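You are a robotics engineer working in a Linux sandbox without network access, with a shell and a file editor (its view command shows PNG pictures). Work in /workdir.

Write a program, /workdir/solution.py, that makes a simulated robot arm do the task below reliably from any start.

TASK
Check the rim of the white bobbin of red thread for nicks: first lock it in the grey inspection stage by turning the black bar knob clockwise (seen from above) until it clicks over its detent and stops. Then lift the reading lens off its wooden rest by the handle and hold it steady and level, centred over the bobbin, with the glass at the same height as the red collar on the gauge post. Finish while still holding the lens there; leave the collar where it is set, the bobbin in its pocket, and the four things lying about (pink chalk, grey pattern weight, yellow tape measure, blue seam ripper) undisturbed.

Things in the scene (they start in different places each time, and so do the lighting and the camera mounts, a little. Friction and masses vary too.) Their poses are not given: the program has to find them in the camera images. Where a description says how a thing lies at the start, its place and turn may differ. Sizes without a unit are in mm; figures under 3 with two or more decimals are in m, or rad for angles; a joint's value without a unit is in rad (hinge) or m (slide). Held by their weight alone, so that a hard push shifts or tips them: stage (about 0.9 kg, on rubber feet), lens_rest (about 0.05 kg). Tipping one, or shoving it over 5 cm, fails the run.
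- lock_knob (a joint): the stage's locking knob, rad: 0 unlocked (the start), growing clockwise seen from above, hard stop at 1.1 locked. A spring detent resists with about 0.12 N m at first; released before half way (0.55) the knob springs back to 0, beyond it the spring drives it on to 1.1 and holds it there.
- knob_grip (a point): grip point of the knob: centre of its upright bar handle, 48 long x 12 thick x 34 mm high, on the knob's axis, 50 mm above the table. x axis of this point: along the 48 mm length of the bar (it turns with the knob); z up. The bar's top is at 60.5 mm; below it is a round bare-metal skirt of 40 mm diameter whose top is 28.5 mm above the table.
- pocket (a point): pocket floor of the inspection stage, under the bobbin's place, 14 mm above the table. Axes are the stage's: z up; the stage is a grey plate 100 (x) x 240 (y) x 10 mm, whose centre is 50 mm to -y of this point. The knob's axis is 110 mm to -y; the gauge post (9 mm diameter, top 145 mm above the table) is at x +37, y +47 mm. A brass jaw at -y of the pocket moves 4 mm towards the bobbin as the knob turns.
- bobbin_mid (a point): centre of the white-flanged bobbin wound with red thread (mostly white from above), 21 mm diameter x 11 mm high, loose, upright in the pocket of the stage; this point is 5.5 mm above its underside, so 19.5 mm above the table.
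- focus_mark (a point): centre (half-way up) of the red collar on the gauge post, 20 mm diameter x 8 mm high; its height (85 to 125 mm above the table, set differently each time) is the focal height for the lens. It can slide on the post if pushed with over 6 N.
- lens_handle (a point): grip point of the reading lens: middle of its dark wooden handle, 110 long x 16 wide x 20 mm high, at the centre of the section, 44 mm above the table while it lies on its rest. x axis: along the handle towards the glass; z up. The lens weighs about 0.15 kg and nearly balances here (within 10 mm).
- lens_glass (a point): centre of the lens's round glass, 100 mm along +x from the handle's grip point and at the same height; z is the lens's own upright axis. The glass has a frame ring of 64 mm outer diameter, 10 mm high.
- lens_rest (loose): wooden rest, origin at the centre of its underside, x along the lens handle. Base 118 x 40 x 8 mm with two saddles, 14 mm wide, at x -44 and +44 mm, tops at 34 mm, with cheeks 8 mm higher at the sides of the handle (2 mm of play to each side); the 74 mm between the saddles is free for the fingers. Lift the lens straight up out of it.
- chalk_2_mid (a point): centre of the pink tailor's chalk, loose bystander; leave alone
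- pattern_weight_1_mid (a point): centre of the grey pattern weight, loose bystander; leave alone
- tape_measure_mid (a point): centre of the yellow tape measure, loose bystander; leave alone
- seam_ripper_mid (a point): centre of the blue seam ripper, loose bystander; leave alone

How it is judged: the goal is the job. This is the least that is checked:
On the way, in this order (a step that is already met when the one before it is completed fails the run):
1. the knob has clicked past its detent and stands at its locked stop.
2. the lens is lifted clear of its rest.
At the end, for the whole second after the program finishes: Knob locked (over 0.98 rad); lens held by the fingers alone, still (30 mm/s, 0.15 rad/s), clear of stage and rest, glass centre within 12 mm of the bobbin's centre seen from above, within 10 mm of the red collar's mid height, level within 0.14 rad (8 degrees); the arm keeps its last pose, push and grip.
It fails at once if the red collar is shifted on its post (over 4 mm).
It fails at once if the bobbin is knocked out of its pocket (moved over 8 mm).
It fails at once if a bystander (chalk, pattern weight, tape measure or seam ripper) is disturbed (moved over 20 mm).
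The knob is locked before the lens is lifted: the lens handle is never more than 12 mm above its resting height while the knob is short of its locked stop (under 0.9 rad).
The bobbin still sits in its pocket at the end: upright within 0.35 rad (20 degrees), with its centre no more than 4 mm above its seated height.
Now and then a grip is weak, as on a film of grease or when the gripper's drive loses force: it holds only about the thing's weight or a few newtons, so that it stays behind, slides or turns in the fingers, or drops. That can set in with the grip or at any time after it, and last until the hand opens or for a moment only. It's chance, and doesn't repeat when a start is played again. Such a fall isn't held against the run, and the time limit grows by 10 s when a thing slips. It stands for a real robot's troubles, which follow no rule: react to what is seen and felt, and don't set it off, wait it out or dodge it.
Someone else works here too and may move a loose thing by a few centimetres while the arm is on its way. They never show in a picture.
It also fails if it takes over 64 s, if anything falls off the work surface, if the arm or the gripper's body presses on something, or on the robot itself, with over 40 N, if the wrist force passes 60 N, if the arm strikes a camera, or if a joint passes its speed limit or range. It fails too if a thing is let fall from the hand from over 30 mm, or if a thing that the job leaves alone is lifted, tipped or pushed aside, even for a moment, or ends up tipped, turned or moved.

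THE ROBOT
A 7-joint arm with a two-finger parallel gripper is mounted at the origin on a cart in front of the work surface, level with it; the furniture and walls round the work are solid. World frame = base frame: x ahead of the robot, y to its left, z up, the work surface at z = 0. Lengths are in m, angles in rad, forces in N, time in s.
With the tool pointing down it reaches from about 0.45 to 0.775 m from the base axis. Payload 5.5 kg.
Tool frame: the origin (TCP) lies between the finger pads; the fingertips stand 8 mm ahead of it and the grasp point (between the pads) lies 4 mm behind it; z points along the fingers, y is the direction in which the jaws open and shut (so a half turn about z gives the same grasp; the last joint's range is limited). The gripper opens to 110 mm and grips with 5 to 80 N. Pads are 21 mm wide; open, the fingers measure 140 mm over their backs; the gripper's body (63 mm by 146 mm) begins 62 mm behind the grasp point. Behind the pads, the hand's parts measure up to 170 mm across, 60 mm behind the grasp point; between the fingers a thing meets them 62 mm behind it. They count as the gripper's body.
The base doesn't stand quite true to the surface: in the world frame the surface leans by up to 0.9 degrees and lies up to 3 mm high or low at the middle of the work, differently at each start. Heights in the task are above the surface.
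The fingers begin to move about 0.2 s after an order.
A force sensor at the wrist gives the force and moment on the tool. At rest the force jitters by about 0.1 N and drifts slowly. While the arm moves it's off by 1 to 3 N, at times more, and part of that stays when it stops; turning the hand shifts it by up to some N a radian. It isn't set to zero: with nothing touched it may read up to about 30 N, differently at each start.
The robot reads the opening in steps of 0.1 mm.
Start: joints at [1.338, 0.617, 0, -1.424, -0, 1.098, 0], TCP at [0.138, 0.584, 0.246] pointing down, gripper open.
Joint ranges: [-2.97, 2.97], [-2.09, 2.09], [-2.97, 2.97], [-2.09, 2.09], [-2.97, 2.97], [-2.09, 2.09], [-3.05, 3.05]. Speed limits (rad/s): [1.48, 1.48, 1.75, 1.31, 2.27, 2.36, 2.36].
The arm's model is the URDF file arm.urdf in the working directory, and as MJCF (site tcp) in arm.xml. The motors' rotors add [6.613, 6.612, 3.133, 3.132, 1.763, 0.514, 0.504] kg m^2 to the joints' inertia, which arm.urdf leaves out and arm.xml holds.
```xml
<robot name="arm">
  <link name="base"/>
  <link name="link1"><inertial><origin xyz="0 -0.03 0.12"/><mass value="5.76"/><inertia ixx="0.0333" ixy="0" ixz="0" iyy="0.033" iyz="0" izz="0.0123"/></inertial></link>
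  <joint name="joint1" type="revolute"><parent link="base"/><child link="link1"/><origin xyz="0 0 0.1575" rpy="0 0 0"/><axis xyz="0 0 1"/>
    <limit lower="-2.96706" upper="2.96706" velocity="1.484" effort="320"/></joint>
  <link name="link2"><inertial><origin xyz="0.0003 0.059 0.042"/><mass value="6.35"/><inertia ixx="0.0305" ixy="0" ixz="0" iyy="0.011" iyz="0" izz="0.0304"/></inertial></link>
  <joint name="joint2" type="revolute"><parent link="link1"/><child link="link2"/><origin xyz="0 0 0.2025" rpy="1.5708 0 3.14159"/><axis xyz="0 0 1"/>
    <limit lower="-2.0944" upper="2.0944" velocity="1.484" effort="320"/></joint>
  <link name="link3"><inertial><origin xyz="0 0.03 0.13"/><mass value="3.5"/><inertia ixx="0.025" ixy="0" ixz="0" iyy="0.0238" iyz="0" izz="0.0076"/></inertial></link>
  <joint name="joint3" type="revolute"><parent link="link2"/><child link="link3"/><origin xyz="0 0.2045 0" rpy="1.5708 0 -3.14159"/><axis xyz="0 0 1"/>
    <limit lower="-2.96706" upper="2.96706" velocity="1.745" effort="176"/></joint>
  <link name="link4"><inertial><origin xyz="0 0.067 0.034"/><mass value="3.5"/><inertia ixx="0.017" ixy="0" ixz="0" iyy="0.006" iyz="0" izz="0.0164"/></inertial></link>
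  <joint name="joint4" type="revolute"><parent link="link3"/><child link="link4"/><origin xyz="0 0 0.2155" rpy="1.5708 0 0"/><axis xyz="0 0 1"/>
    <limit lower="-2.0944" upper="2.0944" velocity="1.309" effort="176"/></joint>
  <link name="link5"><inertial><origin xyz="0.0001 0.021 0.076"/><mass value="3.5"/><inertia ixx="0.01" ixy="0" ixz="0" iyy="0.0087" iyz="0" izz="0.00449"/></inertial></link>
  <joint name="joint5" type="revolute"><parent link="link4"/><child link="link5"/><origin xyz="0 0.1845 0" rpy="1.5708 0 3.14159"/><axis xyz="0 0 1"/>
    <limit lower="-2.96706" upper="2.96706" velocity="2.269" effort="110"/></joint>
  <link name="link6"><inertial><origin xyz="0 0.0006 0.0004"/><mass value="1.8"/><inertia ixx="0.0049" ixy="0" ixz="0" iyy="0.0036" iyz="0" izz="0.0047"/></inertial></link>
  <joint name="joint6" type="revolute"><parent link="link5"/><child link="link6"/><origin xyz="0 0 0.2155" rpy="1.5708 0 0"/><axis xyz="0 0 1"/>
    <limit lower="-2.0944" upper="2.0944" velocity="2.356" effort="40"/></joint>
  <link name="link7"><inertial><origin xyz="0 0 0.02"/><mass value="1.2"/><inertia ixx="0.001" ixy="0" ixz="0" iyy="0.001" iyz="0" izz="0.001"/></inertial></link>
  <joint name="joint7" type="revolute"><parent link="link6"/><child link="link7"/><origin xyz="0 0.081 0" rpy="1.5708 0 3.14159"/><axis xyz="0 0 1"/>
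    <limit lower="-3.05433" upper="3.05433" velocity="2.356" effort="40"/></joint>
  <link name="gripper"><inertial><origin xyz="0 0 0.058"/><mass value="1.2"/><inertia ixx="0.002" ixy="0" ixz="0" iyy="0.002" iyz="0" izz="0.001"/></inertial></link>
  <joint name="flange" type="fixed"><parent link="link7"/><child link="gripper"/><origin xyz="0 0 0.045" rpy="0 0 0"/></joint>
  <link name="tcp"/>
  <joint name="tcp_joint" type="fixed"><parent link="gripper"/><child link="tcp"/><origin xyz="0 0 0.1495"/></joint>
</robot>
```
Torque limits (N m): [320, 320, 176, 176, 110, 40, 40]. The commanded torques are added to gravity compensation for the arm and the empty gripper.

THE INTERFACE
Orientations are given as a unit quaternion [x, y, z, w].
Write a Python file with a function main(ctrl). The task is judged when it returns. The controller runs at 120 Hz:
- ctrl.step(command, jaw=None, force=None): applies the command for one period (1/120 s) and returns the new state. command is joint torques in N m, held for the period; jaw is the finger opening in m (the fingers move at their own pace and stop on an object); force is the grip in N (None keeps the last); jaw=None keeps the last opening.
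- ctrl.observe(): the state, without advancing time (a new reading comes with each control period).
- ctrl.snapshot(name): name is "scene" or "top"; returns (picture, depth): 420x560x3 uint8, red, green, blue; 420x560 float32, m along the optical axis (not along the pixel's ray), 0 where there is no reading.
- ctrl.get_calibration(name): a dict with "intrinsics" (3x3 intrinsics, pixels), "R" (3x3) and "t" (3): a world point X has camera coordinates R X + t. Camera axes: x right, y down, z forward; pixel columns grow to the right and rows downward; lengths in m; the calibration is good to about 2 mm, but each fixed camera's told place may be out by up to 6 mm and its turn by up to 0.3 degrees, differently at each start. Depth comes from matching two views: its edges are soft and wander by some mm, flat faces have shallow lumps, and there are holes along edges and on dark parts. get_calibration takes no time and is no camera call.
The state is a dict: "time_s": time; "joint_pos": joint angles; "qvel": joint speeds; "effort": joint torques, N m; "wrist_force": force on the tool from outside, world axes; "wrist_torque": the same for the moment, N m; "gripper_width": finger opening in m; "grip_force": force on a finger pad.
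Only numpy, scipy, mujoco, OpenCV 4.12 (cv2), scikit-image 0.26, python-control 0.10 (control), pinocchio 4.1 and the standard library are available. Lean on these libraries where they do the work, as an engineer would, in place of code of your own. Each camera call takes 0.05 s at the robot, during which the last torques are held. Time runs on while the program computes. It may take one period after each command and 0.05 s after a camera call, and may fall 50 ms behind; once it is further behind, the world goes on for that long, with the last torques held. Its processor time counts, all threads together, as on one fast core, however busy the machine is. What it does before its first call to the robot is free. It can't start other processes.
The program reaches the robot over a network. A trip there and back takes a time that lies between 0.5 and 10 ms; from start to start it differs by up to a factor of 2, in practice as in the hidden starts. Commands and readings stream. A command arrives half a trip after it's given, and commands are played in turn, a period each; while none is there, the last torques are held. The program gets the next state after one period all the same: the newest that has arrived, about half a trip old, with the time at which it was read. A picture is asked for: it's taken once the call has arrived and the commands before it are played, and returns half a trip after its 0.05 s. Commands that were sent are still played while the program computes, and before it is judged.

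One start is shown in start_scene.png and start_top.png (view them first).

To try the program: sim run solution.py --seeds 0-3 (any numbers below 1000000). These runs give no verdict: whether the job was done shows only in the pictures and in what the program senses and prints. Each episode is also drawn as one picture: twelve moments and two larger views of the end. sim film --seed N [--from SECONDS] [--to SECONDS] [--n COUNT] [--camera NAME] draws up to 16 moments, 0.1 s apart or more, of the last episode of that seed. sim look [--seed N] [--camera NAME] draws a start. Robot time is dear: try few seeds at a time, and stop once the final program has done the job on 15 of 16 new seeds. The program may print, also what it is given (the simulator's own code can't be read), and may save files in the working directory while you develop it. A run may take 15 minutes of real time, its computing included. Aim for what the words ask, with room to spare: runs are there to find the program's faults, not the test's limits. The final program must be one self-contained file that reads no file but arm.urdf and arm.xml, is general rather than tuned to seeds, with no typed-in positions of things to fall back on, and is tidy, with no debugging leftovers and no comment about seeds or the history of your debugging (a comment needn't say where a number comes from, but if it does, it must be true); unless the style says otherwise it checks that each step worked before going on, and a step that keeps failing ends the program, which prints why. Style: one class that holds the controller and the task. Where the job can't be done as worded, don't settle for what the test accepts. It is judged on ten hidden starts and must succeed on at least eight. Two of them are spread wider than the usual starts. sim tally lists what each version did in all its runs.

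View /workdir/start_scene.png

View /workdir/start_top.png

```bash
cd /workdir; ls -la; cat arm.xml; sim --help; sim run --help; sim look --help; sim film --help; nproc
```

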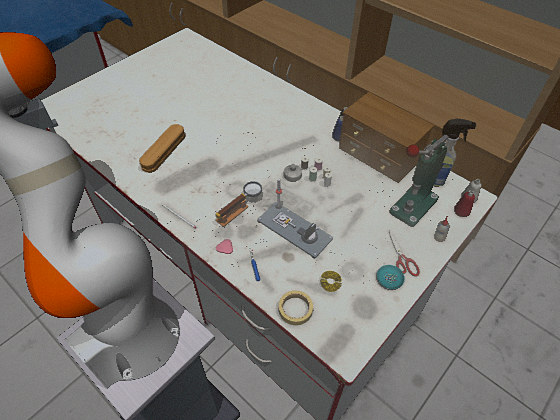

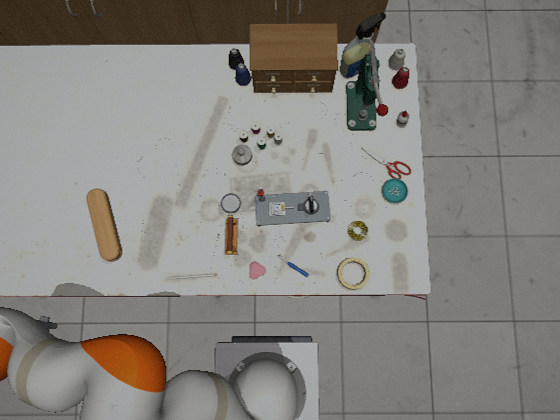

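```text
total 784
drwxr-xr-x  3 agent agent   4096 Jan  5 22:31 .
drwxr-xr-x 23 root  root    4096 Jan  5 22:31 ..
-rw-r--r--  1 agent agent   3287 Jan  1  1970 arm.urdf
-rw-r--r--  1 agent agent   2241 Jan  1  1970 arm.xml
drwxr-xr-x  2 agent agent   4096 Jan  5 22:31 pics
-rw-r--r--  1 agent agent 424628 Jan  1  1970 start_scene.png
-rw-r--r--  1 agent agent 355391 Jan  1  1970 start_top.png
<mujoco model="arm">
  <compiler angle="radian" eulerseq="XYZ"/>
  <worldbody>
    <body name="link1" pos="0 0 0.1575" euler="0 0 0">
      <joint name="joint1" axis="0 0 1" range="-2.96706 2.96706" armature="6.61"/>
      <inertial pos="0 -0.03 0.12" mass="5.76" fullinertia="0.0333 0.033 0.0123 0 0 0"/>
      <body name="link2" pos="0 0 0.2025" euler="1.5708 0 3.14159">
        <joint name="joint2" axis="0 0 1" range="-2.0944 2.0944" armature="6.61"/>
        <inertial pos="0.0003 0.059 0.042" mass="6.35" fullinertia="0.0305 0.011 0.0304 0 0 0"/>
        <body name="link3" pos="0 0.2045 0" euler="1.5708 0 -3.14159">
          <joint name="joint3" axis="0 0 1" range="-2.96706 2.96706" armature="3.13"/>
          <inertial pos="0 0.03 0.13" mass="3.5" fullinertia="0.025 0.0238 0.0076 0 0 0"/>
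          <body name="link4" pos="0 0 0.2155" euler="1.5708 0 0">
            <joint name="joint4" axis="0 0 1" range="-2.0944 2.0944" armature="3.13"/>
            <inertial pos="0 0.067 0.034" mass="3.5" fullinertia="0.017 0.006 0.0164 0 0 0"/>
            <body name="link5" pos="0 0.1845 0" euler="1.5708 0 3.14159">
              <joint name="joint5" axis="0 0 1" range="-2.96706 2.96706" armature="1.76"/>
              <inertial pos="0.0001 0.021 0.076" mass="3.5" fullinertia="0.01 0.0087 0.00449 0 0 0"/>
              <body name="link6" pos="0 0 0.2155" euler="1.5708 0 0">
                <joint name="joint6" axis="0 0 1" range="-2.0944 2.0944" armature="0.514"/>
                <inertial pos="0 0.0006 0.0004" mass="1.8" fullinertia="0.0049 0.0036 0.0047 0 0 0"/>
                <body name="link7" pos="0 0.081 0" euler="1.5708 0 3.14159">
                  <joint name="joint7" axis="0 0 1" range="-3.05433 3.05433" armature="0.504"/>
                  <inertial pos="0 0 0.02" mass="1.2" fullinertia="0.001 0.001 0.001 0 0 0"/>
                  <body name="gripper" pos="0 0 0.045" euler="0 0 0">
                    <inertial pos="0 0 0.058" mass="1.2" diaginertia="0.002 0.002 0.001"/>
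                    <site name="tcp" pos="0 0 0.1495"/>
                  </body>
                </body>
              </body>
            </body>
          </body>
        </body>
      </body>
    </body>
  </worldbody>
</mujoco>usage: sim [-h] {run,look,film,tally} ...

positional arguments:
  {run,look,film,tally}

options:
  -h, --help            show this help message and exit
usage: sim run [-h] [--seeds SEEDS] [--film] program

positional arguments:
  program

options:
  -h, --help     show this help message and exit
  --seeds SEEDS
  --film
usage: sim look [-h] [--seed SEED] [--camera CAMERA]

options:
  -h, --help       show this help message and exit
  --seed SEED
  --camera CAMERA
usage: sim film [-h] [--seed SEED] [--from START] [--to STOP] [--n N]
                [--camera CAMERA]

options:
  -h, --help       show this help message and exit
  --seed SEED
  --from START
  --to STOP
  --n N
  --camera CAMERA
4
```

```bash
cd /workdir; mkdir -p data; cat > cap.py <<'E'
import numpy as np, pickle, glob
def main(ctrl):
    out={}
    s=ctrl.observe(); print(s)
    for n in ('top','scene'):
        out[n]=dict(cal=ctrl.get_calibration(n),shots=[ctrl.snapshot(n) for _ in range(6)])
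    print(ctrl.observe())
    k=len(glob.glob('/workdir/data/c*.pkl'))
    import hashlib
    h=hashlib.md5(np.asarray(out['top']['cal']['t']).tobytes()).hexdigest()[:6]
    pickle.dump(out,open(f'data/c_{h}.pkl','wb'))
    print(h,out['top']['cal'],out['scene']['cal'])
E
time sim run cap.py --seeds 0-7; ls data pics
```

```text
seed 0: ran (2.01 s)
  peaks (forces smoothed over 0.04 s; joint_speed as a share of its limit): {'wrist_N': 0.46, 'joint_speed': 0.01}
  printed:
    {'time_s': 0.0, 'joint_pos': array([ 1.33799984e+00,  6.17866460e-01,  1.25846988e-05, -1.42481862e+00,
            1.89478645e-05,  1.09829303e+00,  2.81714302e-06]), 'qvel': array([-2.87667835e-03, -1.19216410e-03, -2.36899717e-03, -9.39554642e-05,
            1.35184542e-03,  4.40652022e-03,  4.35692002e-04]), 'effort': array([-1.72692774e-01, -6.04971485e+01, -5.62032198e-01,  2.45817878e+01,
           -6.43482879e-01,  2.72426054e-02,  2.44897995e-02]), 'wrist_force': array([ 2.7550417 ,  5.11854945, -8.562302  ]), 'wrist_torque': array([ 0.21089764, -0.02466362,  0.04979715]), 'grip_force': 0.0, 'gripper_width': 0.110544}
    {'time_s': 0.7083, 'joint_pos': array([ 1.33799969e+00,  6.17940091e-01,  1.18590535e-05, -1.42464346e+00,
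            6.09247576e-06,  1.09806943e+00,  6.14345578e-07]), 'qvel': array([ 1.59743704e-03, -5.47580682e-04, -1.23188457e-03,  7.91066276e-04,
            1.02055739e-03,  2.73171284e-05, -1.34512787e-03]), 'effort': array([-1.71923685e-01, -6.04765754e+01, -5.67553605e-01,  2.45816829e+01,
           -6.30938443e-01,  6.18822793e-03, -3.02689424e-02]), 'wrist_force': array([ 2.63348433,  4.96803833, -8.61534165]), 'wrist_torque': array([ 0.21693279, -0.02702745,  0.05963157]), 'grip_force': 0.0, 'gripper_width': 0.110544}
    338e7e {'intrinsics': array([[554.85538615,   0.        , 280.9634829 ],
           [  0.        , 554.85538615, 215.3748999 ],
           [  0.        ,   0.        ,   1.        ]]), 'R': array([[-0.00279358, -0.99996969, -0.00726675],
           [-0.97813352,  0.00424364, -0.20793464],
           [ 0.20795917,  0.00652697, -0.97811573]]), 't': array([-0.01879879,  0.56417922,  1.68642005])} {'intrinsics': array([[455.47353036,   0.        , 279.67231444],
           [  0.        , 455.47353036, 210.54279396],
           [  0.        ,   0.        ,   1.        ]]), 'R': array([[ 0.65871333, -0.75182887, -0.0291566 ],
           [-0.59403833, -0.4959015 , -0.63340363],
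           [ 0.46175233,  0.43455155, -0.7732721 ]]), 't': array([-0.38158946,  0.35062926,  1.23600408])}
seed 1: ran (2.02 s)
  peaks (forces smoothed over 0.04 s; joint_speed as a share of its limit): {'wrist_N': 0.5, 'joint_speed': 0.01}
  printed:
    {'time_s': 0.0, 'joint_pos': array([ 1.33800717e+00,  6.17864279e-01,  1.48919406e-05, -1.42482369e+00,
            2.02315893e-05,  1.09830195e+00, -6.78890232e-07]), 'qvel': array([-0.00245883, -0.00013074,  0.00307764,  0.00237766,  0.00170762,
            0.00223551,  0.0012536 ]), 'effort': array([-7.55623308e-01, -6.00699000e+01, -8.25907691e-01,  2.48000497e+01,
           -6.52600396e-01, -2.51181869e-03,  2.40379169e-02]), 'wrist_force': array([ 0.71343537, -5.00560496, -2.21130342]), 'wrist_torque': array([ 0.01244542, -0.03626938,  0.05625167]), 'grip_force': 0.0, 'gripper_width': 0.110544}
    {'time_s': 0.7167, 'joint_pos': array([ 1.33800592e+00,  6.17938435e-01,  2.23857582e-05, -1.42464271e+00,
            1.16256121e-05,  1.09807127e+00,  3.50475958e-06]), 'qvel': array([ 2.30030826e-03,  1.98312528e-03, -1.53345182e-03,  1.71312555e-03,
            9.47586064e-06,  8.17557298e-04, -2.41119366e-03]), 'effort': array([-7.46666044e-01, -6.01114019e+01, -8.05690014e-01,  2.47600226e+01,
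           -6.27856421e-01, -2.00089872e-02, -2.24246282e-02]), 'wrist_force': array([ 0.69386353, -5.00105046, -2.18624169]), 'wrist_torque': array([ 0.01353409, -0.02563108,  0.05358796]), 'grip_force': 0.0, 'gripper_width': 0.110544}
    66eb4e {'intrinsics': array([[554.85538615,   0.        , 280.9634829 ],
           [  0.        , 554.85538615, 215.3748999 ],
           [  0.        ,   0.        ,   1.        ]]), 'R': array([[-0.01896149, -0.99981849,  0.00185598],
           [-0.98394872,  0.01833101, -0.17750743],
           [ 0.17744119, -0.00519199, -0.98411771]]), 't': array([-0.02574727,  0.53220963,  1.69577631])} {'intrinsics': array([[455.47353036,   0.        , 279.67231444],
           [  0.        , 455.47353036, 210.54279396],
           [  0.        ,   0.        ,   1.        ]]), 'R': array([[ 0.66874829, -0.7434093 , -0.0108781 ],
           [-0.58190631, -0.51424611, -0.63002855],
           [ 0.46277506,  0.42766055, -0.77649578]]), 't': array([-0.39492103,  0.37708419,  1.2190372 ])}
seed 2: ran (2.02 s)
  peaks (forces smoothed over 0.04 s; joint_speed as a share of its limit): {'wrist_N': 0.46, 'joint_speed': 0.01}
  printed:
    {'time_s': 0.0, 'joint_pos': array([ 1.33800288e+00,  6.17868979e-01,  1.00085318e-05, -1.42481806e+00,
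            1.71363971e-05,  1.09829840e+00,  4.40148475e-07]), 'qvel': array([ 0.00176408,  0.00100978,  0.00171007, -0.00217467,  0.00135649,
            0.00077788,  0.00037204]), 'effort': array([-3.35993664e-02, -6.05850372e+01, -5.21521678e-01,  2.45376794e+01,
           -6.28027352e-01,  3.82272171e-02, -4.21170183e-03]), 'wrist_force': array([-0.20756658, -1.8039    , -7.3814528 ]), 'wrist_torque': array([-0.020735  , -0.10042444,  0.02272702]), 'grip_force': 0.0, 'gripper_width': 0.110544}
    {'time_s': 0.7167, 'joint_pos': array([ 1.33799919e+00,  6.17943674e-01,  1.26427915e-05, -1.42463498e+00,
            1.75369715e-05,  1.09807644e+00, -1.52097155e-06]), 'qvel': array([-0.0006794 , -0.00110874,  0.0008921 ,  0.00024371, -0.00042581,
            0.00208397,  0.00123842]), 'effort': array([ 8.38414509e-03, -6.06032577e+01, -4.80651371e-01,  2.45303628e+01,
           -6.56863751e-01, -3.30722556e-03, -1.39369947e-02]), 'wrist_force': array([-0.1714392 , -1.76912501, -7.45806641]), 'wrist_torque': array([-0.01895333, -0.09714547,  0.03554095]), 'grip_force': 0.0, 'gripper_width': 0.110544}
    019646 {'intrinsics': array([[554.85538615,   0.        , 280.9634829 ],
           [  0.        , 554.85538615, 215.3748999 ],
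           [  0.        ,   0.        ,   1.        ]]), 'R': array([[-0.02545351, -0.99950835, -0.01830777],
           [-0.97790906,  0.02869598, -0.20705172],
           [ 0.20747528,  0.01263315, -0.97815868]]), 't': array([-0.01690241,  0.54940474,  1.71048911])} {'intrinsics': array([[455.47353036,   0.        , 279.67231444],
           [  0.        , 455.47353036, 210.54279396],
           [  0.        ,   0.        ,   1.        ]]), 'R': array([[ 0.67345628, -0.73921135, -0.00481915],
           [-0.57147316, -0.51648152, -0.63770311],
           [ 0.46890838,  0.43221918, -0.77026717]]), 't': array([-0.39673151,  0.34009684,  1.2383846 ])}
seed 3: ran (1.97 s)
  peaks (forces smoothed over 0.04 s; joint_speed as a share of its limit): {'wrist_N': 0.46, 'joint_speed': 0.01}
  printed:
    {'time_s': 0.0, 'joint_pos': array([ 1.33799343e+00,  6.17867644e-01,  1.49943891e-06, -1.42481920e+00,
            2.03398893e-05,  1.09829694e+00,  1.04284072e-06]), 'qvel': array([ 2.70707388e-04,  1.57261552e-03, -5.67911054e-04, -1.51213788e-03,
           -2.71161952e-05, -1.66977349e-03, -1.30410501e-06]), 'effort': array([ 7.97591534e-01, -6.04641691e+01, -1.12996604e-01,  2.45621775e+01,
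           -5.89452076e-01,  4.31323287e-02,  2.96141458e-02]), 'wrist_force': array([2.45427394, 0.07824308, 0.40129941]), 'wrist_torque': array([-0.00610846, -0.03568129,  0.00924658]), 'grip_force': 0.0, 'gripper_width': 0.110544}
    {'time_s': 0.675, 'joint_pos': array([ 1.33799342e+00,  6.17932273e-01,  2.51169488e-06, -1.42466576e+00,
            7.26170259e-06,  1.09807730e+00,  3.31856904e-06]), 'qvel': array([ 0.0007029 , -0.00146582, -0.00193989,  0.00019064, -0.0001428 ,
           -0.00224016, -0.00043868]), 'effort': array([ 8.13157791e-01, -6.04723503e+01, -1.01010383e-01,  2.45753064e+01,
           -5.96973448e-01,  3.00952255e-02,  2.30351527e-02]), 'wrist_force': array([2.43154397, 0.07277389, 0.41176177]), 'wrist_torque': array([ 0.00276954, -0.01733656,  0.00525287]), 'grip_force': 0.0, 'gripper_width': 0.110544}
    148207 {'intrinsics': array([[554.85538615,   0.        , 280.9634829 ],
           [  0.        , 554.85538615, 215.3748999 ],
           [  0.        ,   0.        ,   1.        ]]), 'R': array([[-0.01217548, -0.99989153, -0.00828731],
           [-0.97775533,  0.01364069, -0.20930466],
           [ 0.209395  ,  0.00555457, -0.97781536]]), 't': array([-0.02692312,  0.54372525,  1.69956506])} {'intrinsics': array([[455.47353036,   0.        , 279.67231444],
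           [  0.        , 455.47353036, 210.54279396],
           [  0.        ,   0.        ,   1.        ]]), 'R': array([[ 0.69941737, -0.71425823,  0.02550557],
           [-0.53460421, -0.54651464, -0.64460847],
           [ 0.47435607,  0.43721497, -0.76408729]]), 't': array([-0.39592763,  0.33948562,  1.22775598])}
seed 4: ran (1.98 s)
  peaks (forces smoothed over 0.04 s; joint_speed as a share of its limit): {'wrist_N': 0.47, 'joint_speed': 0.01}
  printed:
    {'time_s': 0.0, 'joint_pos': array([ 1.33800537e+00,  6.17864191e-01,  1.34668999e-05, -1.42482103e+00,
            2.05303026e-05,  1.09830126e+00, -2.85343096e-06]), 'qvel': array([-8.45207368e-04, -1.27763099e-03, -1.31636693e-03,  5.78171992e-04,
            1.06855980e-03, -5.10149744e-04, -8.37466396e-06]), 'effort': array([-5.13249469e-01, -6.00855364e+01, -7.45222946e-01,  2.47889614e+01,
           -6.70379878e-01,  2.10936725e-02, -1.07042136e-02]), 'wrist_force': array([-6.20806016, -0.59938317, -1.83177218]), 'wrist_torque': array([-0.02155941,  0.16913592,  0.08649651]), 'grip_force': 0.0, 'gripper_width': 0.110544}
    {'time_s': 0.6833, 'joint_pos': array([ 1.33800418e+00,  6.17929683e-01,  1.82129566e-05, -1.42466090e+00,
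            1.30593688e-05,  1.09809192e+00, -8.58008800e-07]), 'qvel': array([-0.00467103, -0.00060388,  0.00042729,  0.00019429, -0.002152  ,
           -0.00186183, -0.00295528]), 'effort': array([-4.94412413e-01, -6.00334829e+01, -7.45625143e-01,  2.48096881e+01,
           -6.41889494e-01,  2.24275802e-02, -1.46044362e-02]), 'wrist_force': array([-6.20322347, -0.42692546, -1.69748278]), 'wrist_torque': array([-0.03504789,  0.18141853,  0.07198521]), 'grip_force': 0.0, 'gripper_width': 0.110544}
    12a4d8 {'intrinsics': array([[554.85538615,   0.        , 280.9634829 ],
           [  0.        , 554.85538615, 215.3748999 ],
           [  0.        ,   0.        ,   1.        ]]), 'R': array([[-0.06340175, -0.99798404, -0.00284324],
           [-0.97765766,  0.06268204, -0.20064012],
           [ 0.20041386, -0.00994122, -0.97966089]]), 't': array([-0.00639476,  0.56829453,  1.68206859])} {'intrinsics': array([[455.47353036,   0.        , 279.67231444],
           [  0.        , 455.47353036, 210.54279396],
           [  0.        ,   0.        ,   1.        ]]), 'R': array([[ 0.66775356, -0.7443806 , -0.00164108],
           [-0.58966878, -0.52761979, -0.61148023],
           [ 0.45430816,  0.4092858 , -0.791258  ]]), 't': array([-0.39609506,  0.35865794,  1.24458366])}
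seed 5: ran (2.02 s)
  peaks (forces smoothed over 0.04 s; joint_speed as a share of its limit): {'wrist_N': 0.46, 'joint_speed': 0.01}
  printed:
    {'time_s': 0.0, 'joint_pos': array([ 1.33800314e+00,  6.17867640e-01,  1.08175479e-05, -1.42482048e+00,
            2.01500848e-05,  1.09829305e+00, -3.31821720e-06]), 'qvel': array([-0.00142002, -0.00254112,  0.00086306, -0.00013759,  0.00123093,
           -0.00353694, -0.00166445]), 'effort': array([-2.17252309e-01, -6.06715308e+01, -5.94500743e-01,  2.44725972e+01,
           -6.55528565e-01,  3.77315072e-02,  3.52548386e-02]), 'wrist_force': array([ 1.09781029, -5.99370151, -1.19852145]), 'wrist_torque': array([-0.38741331, -0.01842226, -0.23717205]), 'grip_force': 0.0, 'gripper_width': 0.110544}
    {'time_s': 0.7167, 'joint_pos': array([ 1.33799807e+00,  6.17944633e-01,  1.42851718e-05, -1.42463927e+00,
            5.63686845e-06,  1.09806732e+00, -1.58731445e-06]), 'qvel': array([-6.12201531e-05,  1.12549306e-03,  6.64990915e-04,  2.69265303e-03,
            5.36181492e-05, -3.05869945e-03,  2.10777195e-03]), 'effort': array([-1.97736296e-01, -6.06667471e+01, -6.30077151e-01,  2.44769597e+01,
           -6.51021477e-01,  3.56659526e-02,  4.81070896e-03]), 'wrist_force': array([ 1.07273239, -6.0675879 , -1.21681994]), 'wrist_torque': array([-0.39077014, -0.01285872, -0.2415963 ]), 'grip_force': 0.0, 'gripper_width': 0.110544}
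    8e4d86 {'intrinsics': array([[554.85538615,   0.        , 280.9634829 ],
           [  0.        , 554.85538615, 215.3748999 ],
           [  0.        ,   0.        ,   1.        ]]), 'R': array([[-0.03280325, -0.99932731, -0.01639724],
           [-0.97646462,  0.03554329, -0.21272876],
           [ 0.21316847,  0.00903313, -0.9769737 ]]), 't': array([-0.01763626,  0.55495337,  1.70665633])} {'intrinsics': array([[455.47353036,   0.        , 279.67231444],
           [  0.        , 455.47353036, 210.54279396],
           [  0.        ,   0.        ,   1.        ]]), 'R': array([[ 0.6531256 , -0.75701767, -0.01874047],
           [-0.58261471, -0.48654082, -0.65102851],
           [ 0.48372208,  0.43612186, -0.7588219 ]]), 't': array([-0.38539362,  0.39039941,  1.20591085])}
seed 6: ran (1.98 s)
  peaks (forces smoothed over 0.04 s; joint_speed as a share of its limit): {'wrist_N': 0.46, 'joint_speed': 0.01}
  printed:
    {'time_s': 0.0, 'joint_pos': array([ 1.33800463e+00,  6.17863412e-01,  1.44802544e-05, -1.42482197e+00,
            1.75835961e-05,  1.09830162e+00, -2.92845858e-07]), 'qvel': array([ 0.00016862, -0.00150116, -0.00091659,  0.00079413,  0.00055441,
           -0.00068231,  0.00026286]), 'effort': array([-6.71257848e-01, -6.01979282e+01, -8.13630825e-01,  2.47138520e+01,
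           -6.94722300e-01,  1.56977219e-02,  5.52049626e-03]), 'wrist_force': array([-2.59893981,  6.86757257,  0.74988186]), 'wrist_torque': array([ 0.23056375,  0.09584195, -0.07628564]), 'grip_force': 0.0, 'gripper_width': 0.110544}
    {'time_s': 0.6833, 'joint_pos': array([ 1.33800643e+00,  6.17932012e-01,  2.00195179e-05, -1.42466070e+00,
            1.40322447e-05,  1.09808481e+00,  4.04069228e-06]), 'qvel': array([ 0.00034766,  0.00162091,  0.00013444,  0.00076982, -0.00144118,
           -0.00037984, -0.00122781]), 'effort': array([-6.59624188e-01, -6.02152263e+01, -8.63244839e-01,  2.46619067e+01,
           -6.46282948e-01, -4.41541499e-02,  5.16066522e-03]), 'wrist_force': array([-2.54708417,  6.86126348,  0.87102562]), 'wrist_torque': array([ 0.22563097,  0.0977996 , -0.07739913]), 'grip_force': 0.0, 'gripper_width': 0.110544}
    8d3a33 {'intrinsics': array([[554.85538615,   0.        , 280.9634829 ],
           [  0.        , 554.85538615, 215.3748999 ],
           [  0.        ,   0.        ,   1.        ]]), 'R': array([[ 0.05032039, -0.99872611,  0.00374297],
           [-0.98023505, -0.05010599, -0.19138609],
           [ 0.19132983,  0.00596163, -0.98150769]]), 't': array([-0.0700476 ,  0.54038204,  1.72112198])} {'intrinsics': array([[455.47353036,   0.        , 279.67231444],
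           [  0.        , 455.47353036, 210.54279396],
           [  0.        ,   0.        ,   1.        ]]), 'R': array([[ 0.65774251, -0.75293787, -0.02143246],
           [-0.59760893, -0.50430904, -0.62332653],
           [ 0.45851756,  0.42279658, -0.78166789]]), 't': array([-0.38458186,  0.39044981,  1.236891  ])}
seed 7: ran (2.01 s)
  peaks (forces smoothed over 0.04 s; joint_speed as a share of its limit): {'wrist_N': 0.46, 'joint_speed': 0.01}
  printed:
    {'time_s': 0.0, 'joint_pos': array([ 1.33799701e+00,  6.17869882e-01,  6.75570003e-06, -1.42482097e+00,
            1.90464489e-05,  1.09829308e+00, -3.97690608e-07]), 'qvel': array([ 0.00011086,  0.0002421 ,  0.00233975, -0.00172954,  0.00102585,
            0.00118301, -0.00107942]), 'effort': array([ 2.55122525e-01, -6.06936835e+01, -4.25771787e-01,  2.45226574e+01,
           -6.30150210e-01,  1.72149128e-02,  2.64751995e-02]), 'wrist_force': array([ 1.45437496, -4.81268766,  0.51190485]), 'wrist_torque': array([-0.12532689, -0.0306785 ,  0.00367277]), 'grip_force': 0.0, 'gripper_width': 0.110544}
    {'time_s': 0.7083, 'joint_pos': array([ 1.33799584e+00,  6.17938649e-01,  1.22733416e-05, -1.42463664e+00,
            6.90673579e-06,  1.09806572e+00,  2.27988519e-06]), 'qvel': array([-0.00248132,  0.0002255 , -0.00240774,  0.00192103,  0.00020244,
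            0.0005361 , -0.00278103]), 'effort': array([ 2.40372032e-01, -6.06253810e+01, -3.83095840e-01,  2.45037784e+01,
           -6.33218188e-01,  6.67078186e-02,  1.21123111e-02]), 'wrist_force': array([ 1.43613439, -4.68724992,  0.59739353]), 'wrist_torque': array([-0.10353647, -0.03448828, -0.00417709]), 'grip_force': 0.0, 'gripper_width': 0.110544}
    4a45e1 {'intrinsics': array([[554.85538615,   0.        , 280.9634829 ],
           [  0.        , 554.85538615, 215.3748999 ],
           [  0.        ,   0.        ,   1.        ]]), 'R': array([[-0.0155071 , -0.99986496,  0.00544047],
           [-0.97881502,  0.0140692 , -0.20426259],
           [ 0.20415846, -0.00849274, -0.97890101]]), 't': array([-0.04720401,  0.54444038,  1.67904848])} {'intrinsics': array([[455.47353036,   0.        , 279.67231444],
           [  0.        , 455.47353036, 210.54279396],
           [  0.        ,   0.        ,   1.        ]]), 'R': array([[ 0.64341427, -0.76535792, -0.01566301],
           [-0.58274208, -0.47642117, -0.65835745],
           [ 0.49641691,  0.43272407, -0.75254245]]), 't': array([-0.3918465 ,  0.37413367,  1.21594918])}
8 run
data:
c_019646.pkl
c_12a4d8.pkl
c_148207.pkl
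c_338e7e.pkl
c_4a45e1.pkl
c_66eb4e.pkl
c_8d3a33.pkl
c_8e4d86.pkl

pics:

real	0m21.388s
user	0m0.024s
sys	0m0.000s
```

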